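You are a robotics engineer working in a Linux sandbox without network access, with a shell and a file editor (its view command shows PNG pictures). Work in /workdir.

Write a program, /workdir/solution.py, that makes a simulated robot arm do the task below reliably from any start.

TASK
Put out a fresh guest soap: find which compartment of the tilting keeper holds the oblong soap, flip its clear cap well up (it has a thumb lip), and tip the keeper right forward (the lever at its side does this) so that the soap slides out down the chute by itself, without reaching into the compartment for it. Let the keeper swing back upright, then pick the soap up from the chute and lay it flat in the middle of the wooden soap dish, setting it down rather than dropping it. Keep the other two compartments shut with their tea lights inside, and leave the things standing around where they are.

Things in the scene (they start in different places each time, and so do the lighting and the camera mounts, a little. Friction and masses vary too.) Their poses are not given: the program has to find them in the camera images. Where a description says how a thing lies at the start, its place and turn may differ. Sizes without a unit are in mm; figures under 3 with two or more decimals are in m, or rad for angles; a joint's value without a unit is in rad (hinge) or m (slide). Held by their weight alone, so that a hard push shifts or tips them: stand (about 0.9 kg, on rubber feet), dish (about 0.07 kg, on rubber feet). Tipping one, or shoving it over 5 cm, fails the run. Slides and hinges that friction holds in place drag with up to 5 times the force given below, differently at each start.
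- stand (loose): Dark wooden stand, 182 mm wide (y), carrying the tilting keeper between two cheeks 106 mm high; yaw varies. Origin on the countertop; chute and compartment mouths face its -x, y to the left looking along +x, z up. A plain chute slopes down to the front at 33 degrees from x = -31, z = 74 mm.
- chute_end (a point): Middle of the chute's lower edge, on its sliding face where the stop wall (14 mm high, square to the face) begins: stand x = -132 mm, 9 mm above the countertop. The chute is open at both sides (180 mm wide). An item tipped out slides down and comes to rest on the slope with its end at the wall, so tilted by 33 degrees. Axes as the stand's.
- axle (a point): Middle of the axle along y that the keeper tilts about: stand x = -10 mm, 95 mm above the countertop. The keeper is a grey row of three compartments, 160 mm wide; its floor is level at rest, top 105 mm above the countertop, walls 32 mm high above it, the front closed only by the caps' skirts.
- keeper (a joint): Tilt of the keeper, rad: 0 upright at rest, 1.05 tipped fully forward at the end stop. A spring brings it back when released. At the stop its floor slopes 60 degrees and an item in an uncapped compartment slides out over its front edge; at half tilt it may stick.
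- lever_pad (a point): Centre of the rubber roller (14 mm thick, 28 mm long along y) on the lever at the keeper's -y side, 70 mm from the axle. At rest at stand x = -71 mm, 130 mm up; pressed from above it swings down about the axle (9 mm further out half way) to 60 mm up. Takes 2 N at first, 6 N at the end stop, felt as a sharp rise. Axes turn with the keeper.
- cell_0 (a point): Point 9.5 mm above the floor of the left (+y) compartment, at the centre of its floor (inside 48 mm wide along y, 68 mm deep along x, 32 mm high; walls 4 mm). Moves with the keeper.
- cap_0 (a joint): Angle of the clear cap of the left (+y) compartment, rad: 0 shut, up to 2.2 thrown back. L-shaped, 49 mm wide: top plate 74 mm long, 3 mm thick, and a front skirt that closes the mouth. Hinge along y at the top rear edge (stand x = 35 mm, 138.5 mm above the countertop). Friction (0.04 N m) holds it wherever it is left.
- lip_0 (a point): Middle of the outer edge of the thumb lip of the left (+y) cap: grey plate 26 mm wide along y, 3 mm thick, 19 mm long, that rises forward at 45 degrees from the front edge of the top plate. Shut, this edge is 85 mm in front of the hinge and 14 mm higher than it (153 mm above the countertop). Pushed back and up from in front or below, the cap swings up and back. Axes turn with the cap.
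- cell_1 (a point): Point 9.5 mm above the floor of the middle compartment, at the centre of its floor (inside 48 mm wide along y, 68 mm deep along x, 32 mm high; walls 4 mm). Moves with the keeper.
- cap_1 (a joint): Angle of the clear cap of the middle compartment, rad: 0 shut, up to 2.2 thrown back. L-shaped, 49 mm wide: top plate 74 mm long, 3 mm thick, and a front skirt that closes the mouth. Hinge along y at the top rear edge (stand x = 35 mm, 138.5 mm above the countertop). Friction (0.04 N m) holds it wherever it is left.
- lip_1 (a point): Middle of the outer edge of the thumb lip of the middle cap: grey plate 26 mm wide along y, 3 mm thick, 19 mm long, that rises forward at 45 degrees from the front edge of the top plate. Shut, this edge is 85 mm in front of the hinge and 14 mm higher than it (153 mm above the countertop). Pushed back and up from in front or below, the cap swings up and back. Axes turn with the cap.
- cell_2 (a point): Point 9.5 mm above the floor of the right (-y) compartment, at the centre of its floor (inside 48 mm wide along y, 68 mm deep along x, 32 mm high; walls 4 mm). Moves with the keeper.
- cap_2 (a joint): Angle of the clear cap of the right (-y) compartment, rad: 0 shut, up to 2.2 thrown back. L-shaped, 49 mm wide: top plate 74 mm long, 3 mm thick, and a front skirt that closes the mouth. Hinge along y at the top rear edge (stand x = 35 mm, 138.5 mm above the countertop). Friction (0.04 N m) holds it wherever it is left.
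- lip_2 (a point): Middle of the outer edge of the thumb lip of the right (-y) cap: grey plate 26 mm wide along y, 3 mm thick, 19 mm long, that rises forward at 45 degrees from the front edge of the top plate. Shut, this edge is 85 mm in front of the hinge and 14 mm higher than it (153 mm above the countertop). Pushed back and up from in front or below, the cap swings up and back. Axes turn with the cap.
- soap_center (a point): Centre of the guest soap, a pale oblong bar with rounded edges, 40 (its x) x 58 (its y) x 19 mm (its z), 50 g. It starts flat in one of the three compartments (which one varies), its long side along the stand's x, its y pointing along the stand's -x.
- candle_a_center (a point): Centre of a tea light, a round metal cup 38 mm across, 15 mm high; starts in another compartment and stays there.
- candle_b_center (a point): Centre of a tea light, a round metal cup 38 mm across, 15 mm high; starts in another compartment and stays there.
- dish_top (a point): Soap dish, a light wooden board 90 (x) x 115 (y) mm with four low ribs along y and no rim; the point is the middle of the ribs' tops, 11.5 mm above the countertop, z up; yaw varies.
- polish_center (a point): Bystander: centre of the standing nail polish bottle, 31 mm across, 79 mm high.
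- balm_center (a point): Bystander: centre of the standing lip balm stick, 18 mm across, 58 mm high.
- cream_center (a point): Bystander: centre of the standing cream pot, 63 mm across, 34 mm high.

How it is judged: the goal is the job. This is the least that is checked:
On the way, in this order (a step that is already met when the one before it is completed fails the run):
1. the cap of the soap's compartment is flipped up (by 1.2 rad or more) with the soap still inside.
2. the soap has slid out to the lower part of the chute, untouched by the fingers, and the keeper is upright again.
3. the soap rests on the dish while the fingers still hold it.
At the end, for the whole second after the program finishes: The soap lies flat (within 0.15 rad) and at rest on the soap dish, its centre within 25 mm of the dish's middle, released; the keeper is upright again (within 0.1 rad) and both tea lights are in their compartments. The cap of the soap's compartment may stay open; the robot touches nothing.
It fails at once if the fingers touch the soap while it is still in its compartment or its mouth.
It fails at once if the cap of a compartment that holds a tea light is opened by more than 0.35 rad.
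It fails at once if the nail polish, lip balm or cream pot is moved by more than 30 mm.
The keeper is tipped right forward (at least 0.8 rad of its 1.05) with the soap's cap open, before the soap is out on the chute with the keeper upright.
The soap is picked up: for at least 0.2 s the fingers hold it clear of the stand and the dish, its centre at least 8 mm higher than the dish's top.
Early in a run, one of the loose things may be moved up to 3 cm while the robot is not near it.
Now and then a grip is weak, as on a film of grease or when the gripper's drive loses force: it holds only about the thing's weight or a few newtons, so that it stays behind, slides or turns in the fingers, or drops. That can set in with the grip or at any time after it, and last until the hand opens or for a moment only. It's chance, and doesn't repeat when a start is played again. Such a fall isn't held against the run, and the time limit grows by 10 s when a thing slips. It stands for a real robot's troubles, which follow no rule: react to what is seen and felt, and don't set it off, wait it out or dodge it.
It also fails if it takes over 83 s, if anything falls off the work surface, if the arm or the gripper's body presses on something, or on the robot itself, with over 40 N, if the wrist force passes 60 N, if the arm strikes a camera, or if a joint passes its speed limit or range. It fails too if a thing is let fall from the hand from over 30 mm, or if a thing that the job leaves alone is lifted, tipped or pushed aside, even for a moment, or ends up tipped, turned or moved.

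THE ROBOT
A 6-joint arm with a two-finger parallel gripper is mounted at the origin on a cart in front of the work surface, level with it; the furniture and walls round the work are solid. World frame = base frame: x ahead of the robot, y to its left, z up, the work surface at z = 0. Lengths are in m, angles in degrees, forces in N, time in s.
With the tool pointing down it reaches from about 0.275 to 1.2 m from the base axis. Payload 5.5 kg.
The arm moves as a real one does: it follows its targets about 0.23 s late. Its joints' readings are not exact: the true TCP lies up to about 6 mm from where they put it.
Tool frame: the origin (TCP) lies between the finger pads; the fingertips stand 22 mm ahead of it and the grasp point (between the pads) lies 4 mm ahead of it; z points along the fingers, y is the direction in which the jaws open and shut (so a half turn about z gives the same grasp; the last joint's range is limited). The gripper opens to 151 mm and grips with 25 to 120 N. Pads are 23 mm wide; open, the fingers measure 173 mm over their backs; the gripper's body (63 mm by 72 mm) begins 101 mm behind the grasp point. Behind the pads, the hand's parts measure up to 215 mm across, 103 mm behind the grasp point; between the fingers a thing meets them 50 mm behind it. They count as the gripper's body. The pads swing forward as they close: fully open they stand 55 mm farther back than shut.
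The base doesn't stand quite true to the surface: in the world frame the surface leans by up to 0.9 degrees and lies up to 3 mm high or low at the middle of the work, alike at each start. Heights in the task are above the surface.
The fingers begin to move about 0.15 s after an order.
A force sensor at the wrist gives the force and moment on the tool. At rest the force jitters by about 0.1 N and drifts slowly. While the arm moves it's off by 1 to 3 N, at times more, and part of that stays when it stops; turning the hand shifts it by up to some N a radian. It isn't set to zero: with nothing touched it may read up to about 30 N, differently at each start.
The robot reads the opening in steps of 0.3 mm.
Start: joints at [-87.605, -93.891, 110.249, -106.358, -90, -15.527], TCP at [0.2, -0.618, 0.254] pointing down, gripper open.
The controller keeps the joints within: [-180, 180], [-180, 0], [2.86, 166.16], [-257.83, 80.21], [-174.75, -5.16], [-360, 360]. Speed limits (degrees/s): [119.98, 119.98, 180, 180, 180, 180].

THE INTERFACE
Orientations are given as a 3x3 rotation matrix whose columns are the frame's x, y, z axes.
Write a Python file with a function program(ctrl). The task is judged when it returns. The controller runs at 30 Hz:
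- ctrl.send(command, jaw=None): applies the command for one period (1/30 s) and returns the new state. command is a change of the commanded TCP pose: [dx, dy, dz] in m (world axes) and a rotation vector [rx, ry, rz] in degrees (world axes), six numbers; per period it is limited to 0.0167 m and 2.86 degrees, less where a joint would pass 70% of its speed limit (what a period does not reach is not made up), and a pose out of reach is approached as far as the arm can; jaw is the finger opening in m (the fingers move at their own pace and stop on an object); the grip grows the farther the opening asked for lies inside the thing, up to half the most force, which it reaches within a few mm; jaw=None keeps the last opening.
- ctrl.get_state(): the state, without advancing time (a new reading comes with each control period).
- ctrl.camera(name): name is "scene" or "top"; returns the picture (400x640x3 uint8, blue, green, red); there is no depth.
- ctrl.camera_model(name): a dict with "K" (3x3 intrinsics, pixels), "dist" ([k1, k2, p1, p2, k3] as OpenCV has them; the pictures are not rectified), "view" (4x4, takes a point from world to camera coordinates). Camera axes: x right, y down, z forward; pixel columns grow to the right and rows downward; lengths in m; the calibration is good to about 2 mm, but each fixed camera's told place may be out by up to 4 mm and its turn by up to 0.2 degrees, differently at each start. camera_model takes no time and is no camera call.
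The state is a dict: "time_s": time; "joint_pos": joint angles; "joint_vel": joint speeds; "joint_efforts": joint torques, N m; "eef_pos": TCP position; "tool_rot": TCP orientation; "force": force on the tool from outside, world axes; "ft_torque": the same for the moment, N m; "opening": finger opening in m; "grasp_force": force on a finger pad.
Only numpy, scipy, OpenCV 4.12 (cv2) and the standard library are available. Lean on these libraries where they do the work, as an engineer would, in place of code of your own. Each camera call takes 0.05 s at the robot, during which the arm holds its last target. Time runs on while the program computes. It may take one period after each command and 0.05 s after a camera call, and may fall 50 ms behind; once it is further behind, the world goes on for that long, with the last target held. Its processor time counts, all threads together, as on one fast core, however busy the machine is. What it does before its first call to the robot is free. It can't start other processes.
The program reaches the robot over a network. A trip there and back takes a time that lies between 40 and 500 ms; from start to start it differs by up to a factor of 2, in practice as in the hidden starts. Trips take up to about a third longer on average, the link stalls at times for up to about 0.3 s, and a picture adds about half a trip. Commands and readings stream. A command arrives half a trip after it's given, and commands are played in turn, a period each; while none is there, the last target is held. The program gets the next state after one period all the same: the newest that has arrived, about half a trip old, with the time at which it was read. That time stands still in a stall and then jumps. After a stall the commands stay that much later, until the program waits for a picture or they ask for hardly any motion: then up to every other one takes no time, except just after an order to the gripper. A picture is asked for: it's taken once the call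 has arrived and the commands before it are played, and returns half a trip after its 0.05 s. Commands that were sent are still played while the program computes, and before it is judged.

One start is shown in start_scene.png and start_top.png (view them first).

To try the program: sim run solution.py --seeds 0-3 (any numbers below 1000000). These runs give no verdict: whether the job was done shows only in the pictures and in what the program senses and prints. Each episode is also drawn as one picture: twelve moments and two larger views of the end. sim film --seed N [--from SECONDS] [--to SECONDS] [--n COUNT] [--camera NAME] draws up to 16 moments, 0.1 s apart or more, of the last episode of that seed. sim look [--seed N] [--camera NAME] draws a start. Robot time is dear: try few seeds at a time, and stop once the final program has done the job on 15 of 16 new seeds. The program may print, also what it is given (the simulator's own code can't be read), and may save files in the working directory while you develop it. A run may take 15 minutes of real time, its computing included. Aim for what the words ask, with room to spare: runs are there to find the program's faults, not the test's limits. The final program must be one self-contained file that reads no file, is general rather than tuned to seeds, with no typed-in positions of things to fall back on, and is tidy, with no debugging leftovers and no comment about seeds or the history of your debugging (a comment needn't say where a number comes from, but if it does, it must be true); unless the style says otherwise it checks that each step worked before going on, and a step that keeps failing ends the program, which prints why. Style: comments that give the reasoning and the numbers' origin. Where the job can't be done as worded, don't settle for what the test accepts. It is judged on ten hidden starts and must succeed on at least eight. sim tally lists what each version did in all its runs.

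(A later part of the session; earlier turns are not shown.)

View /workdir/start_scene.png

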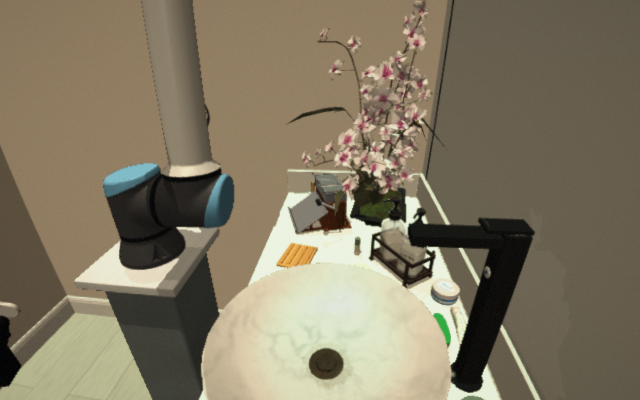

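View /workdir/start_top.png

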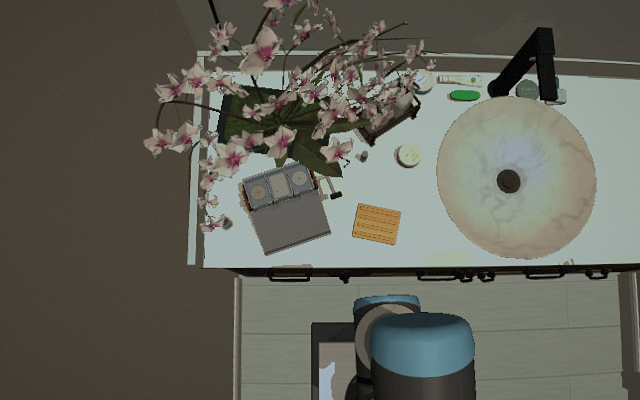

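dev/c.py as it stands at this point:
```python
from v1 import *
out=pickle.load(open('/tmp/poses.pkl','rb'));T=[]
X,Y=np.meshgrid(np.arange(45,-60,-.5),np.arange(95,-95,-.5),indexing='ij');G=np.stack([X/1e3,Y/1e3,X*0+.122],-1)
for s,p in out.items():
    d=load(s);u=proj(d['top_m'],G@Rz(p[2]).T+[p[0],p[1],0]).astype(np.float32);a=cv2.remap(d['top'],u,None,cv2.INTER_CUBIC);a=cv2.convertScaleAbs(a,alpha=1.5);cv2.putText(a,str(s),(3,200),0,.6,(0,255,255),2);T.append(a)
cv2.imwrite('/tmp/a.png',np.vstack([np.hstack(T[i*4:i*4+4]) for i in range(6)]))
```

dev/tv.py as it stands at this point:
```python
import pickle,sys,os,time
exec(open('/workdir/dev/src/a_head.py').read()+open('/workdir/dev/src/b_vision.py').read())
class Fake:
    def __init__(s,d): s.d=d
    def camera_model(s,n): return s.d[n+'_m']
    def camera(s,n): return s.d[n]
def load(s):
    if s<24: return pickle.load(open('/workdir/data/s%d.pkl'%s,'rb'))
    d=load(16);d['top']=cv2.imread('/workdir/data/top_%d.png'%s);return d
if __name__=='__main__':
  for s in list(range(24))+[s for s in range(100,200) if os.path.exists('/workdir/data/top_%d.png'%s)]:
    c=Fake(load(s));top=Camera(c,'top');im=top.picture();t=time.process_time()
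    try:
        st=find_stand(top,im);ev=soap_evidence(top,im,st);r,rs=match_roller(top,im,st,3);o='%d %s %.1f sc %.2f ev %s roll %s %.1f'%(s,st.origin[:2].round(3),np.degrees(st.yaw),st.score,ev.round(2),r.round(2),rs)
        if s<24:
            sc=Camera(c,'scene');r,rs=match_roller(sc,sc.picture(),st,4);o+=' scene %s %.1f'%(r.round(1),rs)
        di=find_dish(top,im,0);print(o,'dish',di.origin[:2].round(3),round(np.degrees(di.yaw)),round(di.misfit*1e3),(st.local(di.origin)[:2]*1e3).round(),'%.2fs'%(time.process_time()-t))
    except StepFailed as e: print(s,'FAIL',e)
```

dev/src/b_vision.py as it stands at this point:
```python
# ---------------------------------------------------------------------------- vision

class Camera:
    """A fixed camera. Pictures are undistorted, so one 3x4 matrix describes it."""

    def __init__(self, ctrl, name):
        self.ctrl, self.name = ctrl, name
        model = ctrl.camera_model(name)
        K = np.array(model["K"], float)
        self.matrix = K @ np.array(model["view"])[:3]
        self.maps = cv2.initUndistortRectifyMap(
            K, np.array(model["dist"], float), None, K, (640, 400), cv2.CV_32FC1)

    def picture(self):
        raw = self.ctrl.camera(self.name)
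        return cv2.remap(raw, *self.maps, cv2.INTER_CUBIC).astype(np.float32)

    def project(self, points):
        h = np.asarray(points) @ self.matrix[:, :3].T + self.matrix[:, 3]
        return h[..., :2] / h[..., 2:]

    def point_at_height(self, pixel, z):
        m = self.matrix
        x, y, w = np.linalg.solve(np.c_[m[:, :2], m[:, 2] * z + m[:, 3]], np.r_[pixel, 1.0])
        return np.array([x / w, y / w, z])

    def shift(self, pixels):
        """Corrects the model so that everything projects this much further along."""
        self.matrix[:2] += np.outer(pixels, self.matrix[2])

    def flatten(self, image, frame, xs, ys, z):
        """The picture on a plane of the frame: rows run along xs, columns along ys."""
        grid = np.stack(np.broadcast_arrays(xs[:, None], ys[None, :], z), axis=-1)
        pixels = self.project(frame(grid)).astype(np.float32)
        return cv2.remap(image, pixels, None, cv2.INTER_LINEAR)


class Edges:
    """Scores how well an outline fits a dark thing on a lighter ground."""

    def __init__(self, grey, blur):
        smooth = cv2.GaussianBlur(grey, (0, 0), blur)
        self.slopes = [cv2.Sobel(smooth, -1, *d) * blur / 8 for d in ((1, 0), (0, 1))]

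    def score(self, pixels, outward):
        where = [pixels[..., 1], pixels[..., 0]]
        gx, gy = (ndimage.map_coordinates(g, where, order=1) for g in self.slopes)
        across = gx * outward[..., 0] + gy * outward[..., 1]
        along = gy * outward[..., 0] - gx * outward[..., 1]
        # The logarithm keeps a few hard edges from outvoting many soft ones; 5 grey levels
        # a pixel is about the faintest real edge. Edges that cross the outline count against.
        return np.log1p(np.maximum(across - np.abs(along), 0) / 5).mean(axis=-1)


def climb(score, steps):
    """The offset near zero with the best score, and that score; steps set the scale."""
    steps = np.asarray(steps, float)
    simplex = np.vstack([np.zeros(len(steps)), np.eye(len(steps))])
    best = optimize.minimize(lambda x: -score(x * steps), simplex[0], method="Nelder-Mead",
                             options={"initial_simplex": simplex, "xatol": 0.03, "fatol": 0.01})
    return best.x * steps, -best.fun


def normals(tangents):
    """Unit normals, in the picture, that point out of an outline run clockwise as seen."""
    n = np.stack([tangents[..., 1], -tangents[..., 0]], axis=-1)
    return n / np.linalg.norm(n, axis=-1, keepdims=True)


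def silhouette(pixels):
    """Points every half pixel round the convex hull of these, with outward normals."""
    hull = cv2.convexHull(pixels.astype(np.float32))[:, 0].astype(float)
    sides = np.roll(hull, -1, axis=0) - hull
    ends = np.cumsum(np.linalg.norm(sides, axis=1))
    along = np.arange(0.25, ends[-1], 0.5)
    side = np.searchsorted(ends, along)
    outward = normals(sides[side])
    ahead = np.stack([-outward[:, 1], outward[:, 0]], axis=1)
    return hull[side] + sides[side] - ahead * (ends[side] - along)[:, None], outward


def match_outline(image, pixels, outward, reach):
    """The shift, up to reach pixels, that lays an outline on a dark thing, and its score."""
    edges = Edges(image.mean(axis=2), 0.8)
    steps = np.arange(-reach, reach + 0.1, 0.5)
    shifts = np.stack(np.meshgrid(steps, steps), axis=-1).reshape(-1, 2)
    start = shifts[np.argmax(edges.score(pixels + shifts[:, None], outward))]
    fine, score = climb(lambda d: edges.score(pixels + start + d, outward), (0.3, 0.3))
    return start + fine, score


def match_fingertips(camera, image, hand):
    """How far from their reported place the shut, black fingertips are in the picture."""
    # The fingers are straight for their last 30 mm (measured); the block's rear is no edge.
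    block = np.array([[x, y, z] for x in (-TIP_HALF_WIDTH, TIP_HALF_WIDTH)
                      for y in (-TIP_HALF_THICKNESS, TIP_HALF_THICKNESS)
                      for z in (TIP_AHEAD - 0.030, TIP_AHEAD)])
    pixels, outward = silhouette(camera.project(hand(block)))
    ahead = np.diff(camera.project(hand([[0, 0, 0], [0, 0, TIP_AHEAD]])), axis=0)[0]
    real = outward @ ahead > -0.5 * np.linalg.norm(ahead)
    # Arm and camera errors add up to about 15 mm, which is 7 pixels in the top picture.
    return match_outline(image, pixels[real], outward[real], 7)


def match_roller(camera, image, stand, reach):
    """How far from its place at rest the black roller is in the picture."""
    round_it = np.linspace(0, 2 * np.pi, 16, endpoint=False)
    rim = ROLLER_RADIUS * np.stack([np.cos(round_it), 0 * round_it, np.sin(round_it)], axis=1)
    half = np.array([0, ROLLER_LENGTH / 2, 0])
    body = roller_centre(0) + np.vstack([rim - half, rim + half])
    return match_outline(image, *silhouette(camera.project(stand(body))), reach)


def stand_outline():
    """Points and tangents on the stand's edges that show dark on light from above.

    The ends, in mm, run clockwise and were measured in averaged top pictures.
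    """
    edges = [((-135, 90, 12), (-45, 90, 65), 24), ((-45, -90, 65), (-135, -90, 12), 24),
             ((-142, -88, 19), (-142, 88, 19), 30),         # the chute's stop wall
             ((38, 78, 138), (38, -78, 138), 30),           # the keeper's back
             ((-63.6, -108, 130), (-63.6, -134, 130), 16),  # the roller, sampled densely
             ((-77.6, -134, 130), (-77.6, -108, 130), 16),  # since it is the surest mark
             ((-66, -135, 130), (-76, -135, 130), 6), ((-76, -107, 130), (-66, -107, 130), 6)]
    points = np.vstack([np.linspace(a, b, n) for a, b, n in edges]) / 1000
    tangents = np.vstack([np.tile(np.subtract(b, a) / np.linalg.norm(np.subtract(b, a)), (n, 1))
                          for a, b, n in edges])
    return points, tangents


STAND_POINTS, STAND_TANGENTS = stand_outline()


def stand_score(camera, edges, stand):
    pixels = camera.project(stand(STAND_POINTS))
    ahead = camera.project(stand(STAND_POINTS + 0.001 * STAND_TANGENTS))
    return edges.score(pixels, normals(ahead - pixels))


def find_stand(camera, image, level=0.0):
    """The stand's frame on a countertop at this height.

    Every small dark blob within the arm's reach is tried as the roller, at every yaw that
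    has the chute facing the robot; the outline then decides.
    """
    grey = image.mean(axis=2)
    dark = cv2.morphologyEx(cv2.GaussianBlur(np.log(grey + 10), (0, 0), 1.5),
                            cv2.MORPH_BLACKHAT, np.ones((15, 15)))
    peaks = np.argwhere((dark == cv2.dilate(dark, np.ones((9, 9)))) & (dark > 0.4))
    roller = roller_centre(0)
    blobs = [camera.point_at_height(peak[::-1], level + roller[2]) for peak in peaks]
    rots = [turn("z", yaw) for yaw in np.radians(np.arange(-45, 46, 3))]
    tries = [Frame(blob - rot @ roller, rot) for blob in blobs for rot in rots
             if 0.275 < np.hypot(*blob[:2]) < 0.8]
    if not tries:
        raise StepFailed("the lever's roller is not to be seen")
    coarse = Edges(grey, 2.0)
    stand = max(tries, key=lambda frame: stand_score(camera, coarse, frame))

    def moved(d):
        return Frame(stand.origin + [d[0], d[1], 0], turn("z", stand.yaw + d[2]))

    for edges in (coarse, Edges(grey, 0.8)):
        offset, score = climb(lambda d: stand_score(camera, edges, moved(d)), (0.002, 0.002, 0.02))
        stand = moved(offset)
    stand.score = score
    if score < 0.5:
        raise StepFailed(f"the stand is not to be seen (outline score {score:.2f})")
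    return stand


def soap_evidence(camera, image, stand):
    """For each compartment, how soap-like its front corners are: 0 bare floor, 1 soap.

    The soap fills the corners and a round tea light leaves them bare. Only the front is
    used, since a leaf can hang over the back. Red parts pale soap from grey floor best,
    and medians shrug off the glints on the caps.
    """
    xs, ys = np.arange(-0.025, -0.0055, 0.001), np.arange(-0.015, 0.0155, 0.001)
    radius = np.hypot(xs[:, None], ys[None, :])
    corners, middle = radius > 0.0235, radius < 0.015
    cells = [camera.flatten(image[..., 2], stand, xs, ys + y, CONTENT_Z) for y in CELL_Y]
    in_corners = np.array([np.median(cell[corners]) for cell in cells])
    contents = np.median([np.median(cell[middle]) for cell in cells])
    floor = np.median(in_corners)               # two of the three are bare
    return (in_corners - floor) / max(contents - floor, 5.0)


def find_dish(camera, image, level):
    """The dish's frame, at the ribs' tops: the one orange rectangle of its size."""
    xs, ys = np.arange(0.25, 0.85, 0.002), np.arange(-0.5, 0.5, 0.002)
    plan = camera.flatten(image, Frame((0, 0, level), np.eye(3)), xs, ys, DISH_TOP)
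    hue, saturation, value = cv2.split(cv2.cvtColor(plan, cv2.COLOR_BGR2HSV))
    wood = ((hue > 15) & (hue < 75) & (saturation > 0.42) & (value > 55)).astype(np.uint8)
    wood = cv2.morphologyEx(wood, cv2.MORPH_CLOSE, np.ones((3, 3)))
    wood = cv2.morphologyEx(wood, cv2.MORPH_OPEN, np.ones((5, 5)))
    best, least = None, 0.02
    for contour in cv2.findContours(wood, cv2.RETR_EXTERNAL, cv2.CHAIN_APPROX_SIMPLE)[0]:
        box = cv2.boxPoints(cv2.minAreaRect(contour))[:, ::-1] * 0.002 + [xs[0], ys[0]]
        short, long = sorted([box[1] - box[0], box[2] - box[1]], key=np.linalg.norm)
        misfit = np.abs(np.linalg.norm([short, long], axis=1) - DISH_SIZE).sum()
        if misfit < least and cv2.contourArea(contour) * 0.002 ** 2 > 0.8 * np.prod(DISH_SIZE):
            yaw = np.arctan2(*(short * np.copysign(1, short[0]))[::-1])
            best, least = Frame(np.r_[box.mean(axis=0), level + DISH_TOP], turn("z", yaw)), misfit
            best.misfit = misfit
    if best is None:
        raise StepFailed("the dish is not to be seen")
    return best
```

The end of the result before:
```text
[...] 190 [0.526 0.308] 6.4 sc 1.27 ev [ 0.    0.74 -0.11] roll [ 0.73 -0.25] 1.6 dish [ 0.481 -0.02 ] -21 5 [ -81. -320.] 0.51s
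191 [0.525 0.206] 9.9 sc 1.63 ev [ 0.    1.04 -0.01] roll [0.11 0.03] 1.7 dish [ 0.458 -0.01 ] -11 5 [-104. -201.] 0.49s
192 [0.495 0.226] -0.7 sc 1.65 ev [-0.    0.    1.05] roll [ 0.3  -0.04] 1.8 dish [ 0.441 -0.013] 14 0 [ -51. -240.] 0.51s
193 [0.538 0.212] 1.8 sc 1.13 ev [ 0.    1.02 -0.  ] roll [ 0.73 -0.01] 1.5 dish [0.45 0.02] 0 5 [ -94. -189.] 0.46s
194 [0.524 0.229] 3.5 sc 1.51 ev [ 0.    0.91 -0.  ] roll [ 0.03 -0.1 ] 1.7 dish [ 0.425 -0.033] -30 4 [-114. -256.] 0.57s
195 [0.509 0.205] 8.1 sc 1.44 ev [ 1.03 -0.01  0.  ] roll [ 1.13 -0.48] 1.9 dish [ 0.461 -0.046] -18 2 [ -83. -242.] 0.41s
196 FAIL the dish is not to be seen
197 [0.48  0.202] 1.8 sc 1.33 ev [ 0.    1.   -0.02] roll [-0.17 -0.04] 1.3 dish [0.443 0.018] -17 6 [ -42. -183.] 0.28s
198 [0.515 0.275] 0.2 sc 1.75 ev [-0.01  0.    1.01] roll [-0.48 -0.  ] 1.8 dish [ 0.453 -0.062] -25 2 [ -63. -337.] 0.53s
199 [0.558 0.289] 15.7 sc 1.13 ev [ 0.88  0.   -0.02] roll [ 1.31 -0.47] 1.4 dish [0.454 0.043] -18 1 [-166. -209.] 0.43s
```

```bash
cd /workdir/dev; cat > c.py <<'E'
from tv import *
T=[];D=[]
for s in (131,103,142,146,167,122,168,190,104,102,184,21):
    c=Fake(load(s));top=Camera(c,'top');im=top.picture();st=find_stand(top,im)
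    a=cv2.convertScaleAbs(top.flatten(im,st,np.arange(.045,-.085,-.0005),np.arange(.095,-.145,-.0005),.122),alpha=1.5);cv2.putText(a,str(s),(3,250),0,.6,(0,255,255),2);T.append(a)
cv2.imwrite('/tmp/a.png',np.vstack([np.hstack(T[i*3:i*3+3]) for i in range(4)]))
for s in (6,15,116,144,155,171,20,23,185,0,196,18):
    c=Fake(load(s));top=Camera(c,'top');im=top.picture()
    a=top.flatten(im,Frame((0,0,0),np.eye(3)),np.arange(.65,.3,-.002),np.arange(.3,-.25,-.002),.01)
    L=np.log(a+8);r=L[...,2]-L[...,0];print(s,np.median(r).round(2));r-=np.median(r)
    D.append(np.hstack([a,np.dstack([r*255]*3)]).clip(0,255).astype(np.uint8))
cv2.imwrite('/tmp/b.png',np.vstack([np.hstack(D[i*3:i*3+3]) for i in range(4)]))
E
python3 c.py
```

View /tmp/a.png

View /tmp/b.png

```text
6 -0.1
15 -0.13
116 -0.04
144 -0.01
155 -0.07
171 -0.04
20 0.21
23 0.22
185 -0.1
0 0.2
196 -0.1
18 0.21
```

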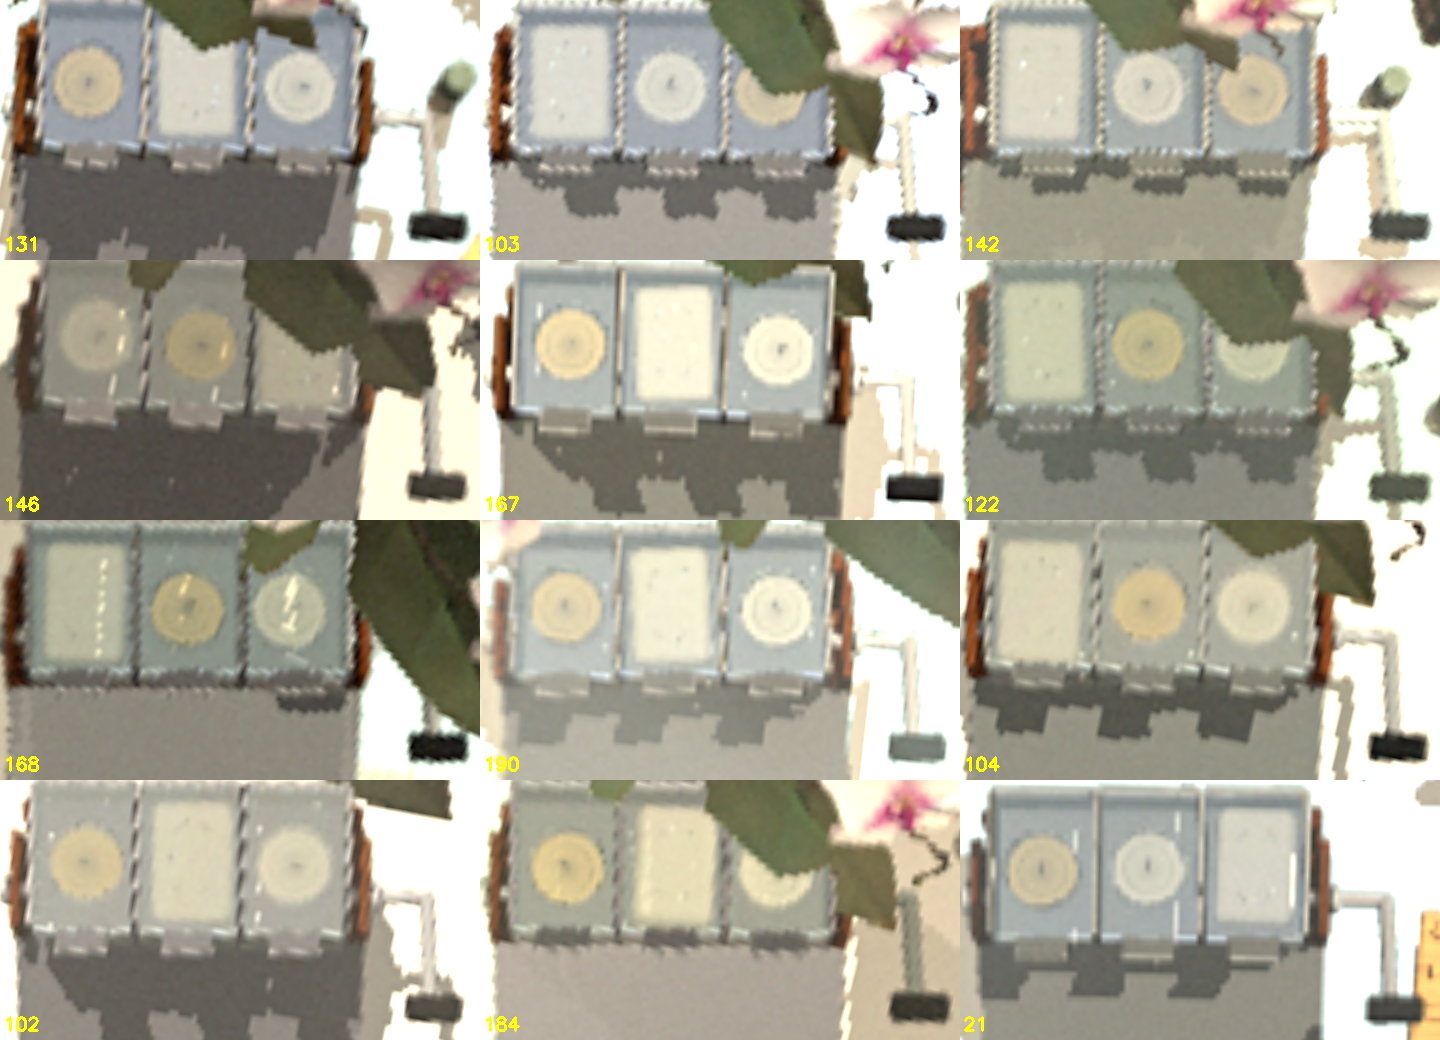

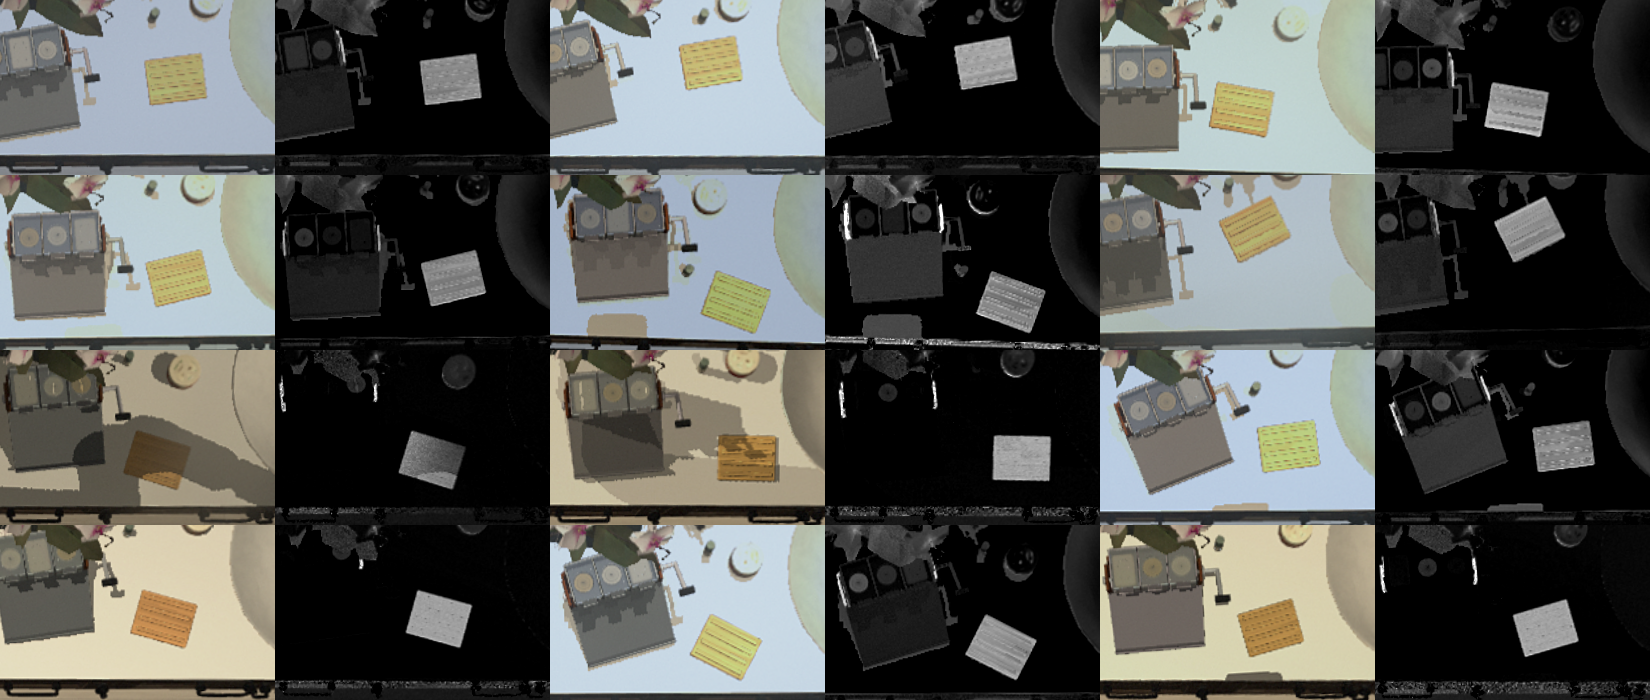

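```bash
cd /workdir/dev; python3 - <<'E'
t=open('src/b_vision.py').read()
a=t.index('def soap_evidence')
t=t[:a]+'''def soap_evidence(camera, image, stand):
    """For each compartment: near +1 for the soap, near -1 for a tea light, 0 if hidden.

    The soap fills the front corners, which a tea light leaves bare, and a tea light
    matches a disc. Only the front half is used, since a leaf can hang over the back. Red
    parts the pale contents from the grey floor best; medians shrug off the caps' glints.
    """
    xs, ys = np.arange(-32, 6) / 1000, np.arange(-22, 23) / 1000
    radius = np.hypot(xs[:, None], ys[None, :])
    corners = (radius > 0.0225) & (xs[:, None] > -0.0245) & (np.abs(ys) < 0.0165)
    disc = cv2.GaussianBlur((radius < 0.019).astype(np.float32), (0, 0), 2)[5:-5, 4:-4]
    cells = [camera.flatten(image[..., 2], stand, xs, ys + y, CONTENT_Z) for y in CELL_Y]
    in_corners = np.array([np.percentile(cell[corners], 65) for cell in cells])
    floor = np.median(in_corners)               # two of the three are bare
    contents = np.median([np.median(cell[radius < 0.015]) for cell in cells])
    filled = np.clip((in_corners - floor) / max(contents - floor, 5.0), 0, 1)
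    round_ = [cv2.matchTemplate(np.minimum(cell, contents), disc, cv2.TM_CCOEFF_NORMED).max()
              for cell in cells]
    return 1.5 * filled - round_


def find_dish(camera, image, level):
    """The dish's frame, at the ribs' tops: the one orange rectangle of its size."""
    step = 0.002
    xs, ys = np.arange(0.3, 0.75, step), np.arange(-0.45, 0.45, step)
    plan = np.log(camera.flatten(image, Frame((0, 0, level), np.eye(3)), xs, ys, DISH_TOP).clip(0) + 3)
    # Red over blue is the same in light and shade; its median takes out the lamps' tint.
    warmth = plan[..., 2] - plan[..., 0]
    warmth -= np.median(warmth)
    best, least = None, 0.02
    for threshold in (0.2, 0.3, 0.4, 0.5):
        wood = cv2.morphologyEx((warmth > threshold).astype(np.uint8), cv2.MORPH_CLOSE, np.ones((3, 3)))
        wood = cv2.morphologyEx(wood, cv2.MORPH_OPEN, np.ones((5, 5)))
        for contour in cv2.findContours(wood, cv2.RETR_EXTERNAL, cv2.CHAIN_APPROX_SIMPLE)[0]:
            box = cv2.boxPoints(cv2.minAreaRect(contour))[:, ::-1] * step + [xs[0], ys[0]]
            short, long = sorted([box[1] - box[0], box[2] - box[1]], key=np.linalg.norm)
            misfit = np.abs(np.linalg.norm([short, long], axis=1) - DISH_SIZE).sum()
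            if misfit < least and cv2.contourArea(contour) * step ** 2 > 0.75 * np.prod(DISH_SIZE):
                yaw = np.arctan2(*(short * np.copysign(1, short[0]))[::-1])
                best, least = Frame(np.r_[box.mean(axis=0), level + DISH_TOP], turn("z", yaw)), misfit
    if best is None:
        raise StepFailed("the dish is not to be seen")
    return best


'''
open('src/b_vision.py','w').write(t)
E
cat > c.py <<'E'
from tv import *
o=[]
for s in list(range(24))+list(range(100,200)):
    c=Fake(load(s));top=Camera(c,'top');im=top.picture();st=find_stand(top,im);ev=soap_evidence(top,im,st);e=np.sort(ev);o.append((round(e[2]-e[1],2),s,ev.round(2)))
    try: find_dish(top,im,0)
    except StepFailed: print('dish',s)
for x in sorted(o,key=lambda x:x[0])[:10]:print(x)
r=pickle.load(open('../data/e1_16.pkl','rb'))
for n,im,s,_ in r['pics'][2:6]:
    c=Camera(Fake({**r,n:im}),n);print(n,match_fingertips(c,c.picture(),Frame(s['eef_pos'],s['tool_rot'])))
E
OMP_NUM_THREADS=1 python3 c.py
```

```text
(np.float32(0.88), 131, array([-0.91, -0.02, -0.96], dtype=float32))
(np.float32(1.31), 103, array([ 0.52, -0.97, -0.79], dtype=float32))
(np.float32(1.43), 142, array([ 0.54, -0.96, -0.89], dtype=float32))
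(np.float32(1.48), 167, array([-0.92,  0.56, -0.95], dtype=float32))
(np.float32(1.51), 190, array([-0.9 ,  0.61, -0.95], dtype=float32))
(np.float32(1.56), 21, array([-0.87, -0.9 ,  0.69], dtype=float32))
(np.float32(1.58), 102, array([-0.94,  0.65, -0.93], dtype=float32))
(np.float32(1.58), 150, array([ 0.72, -0.86, -0.95], dtype=float32))
(np.float32(1.58), 168, array([ 0.67, -0.91, -0.94], dtype=float32))
(np.float32(1.59), 104, array([ 0.65, -0.95, -0.98], dtype=float32))
top (array([1.63687134, 1.57642822]), np.float64(1.0437129661050202))
scene (array([ 0.33690796, -1.4491333 ]), np.float64(1.6899718458015967))
top (array([1.50717117, 1.00506777]), np.float64(1.1196660371547682))
scene (array([ 0.63502505, -1.48528018]), np.float64(1.5982675214441582))
```

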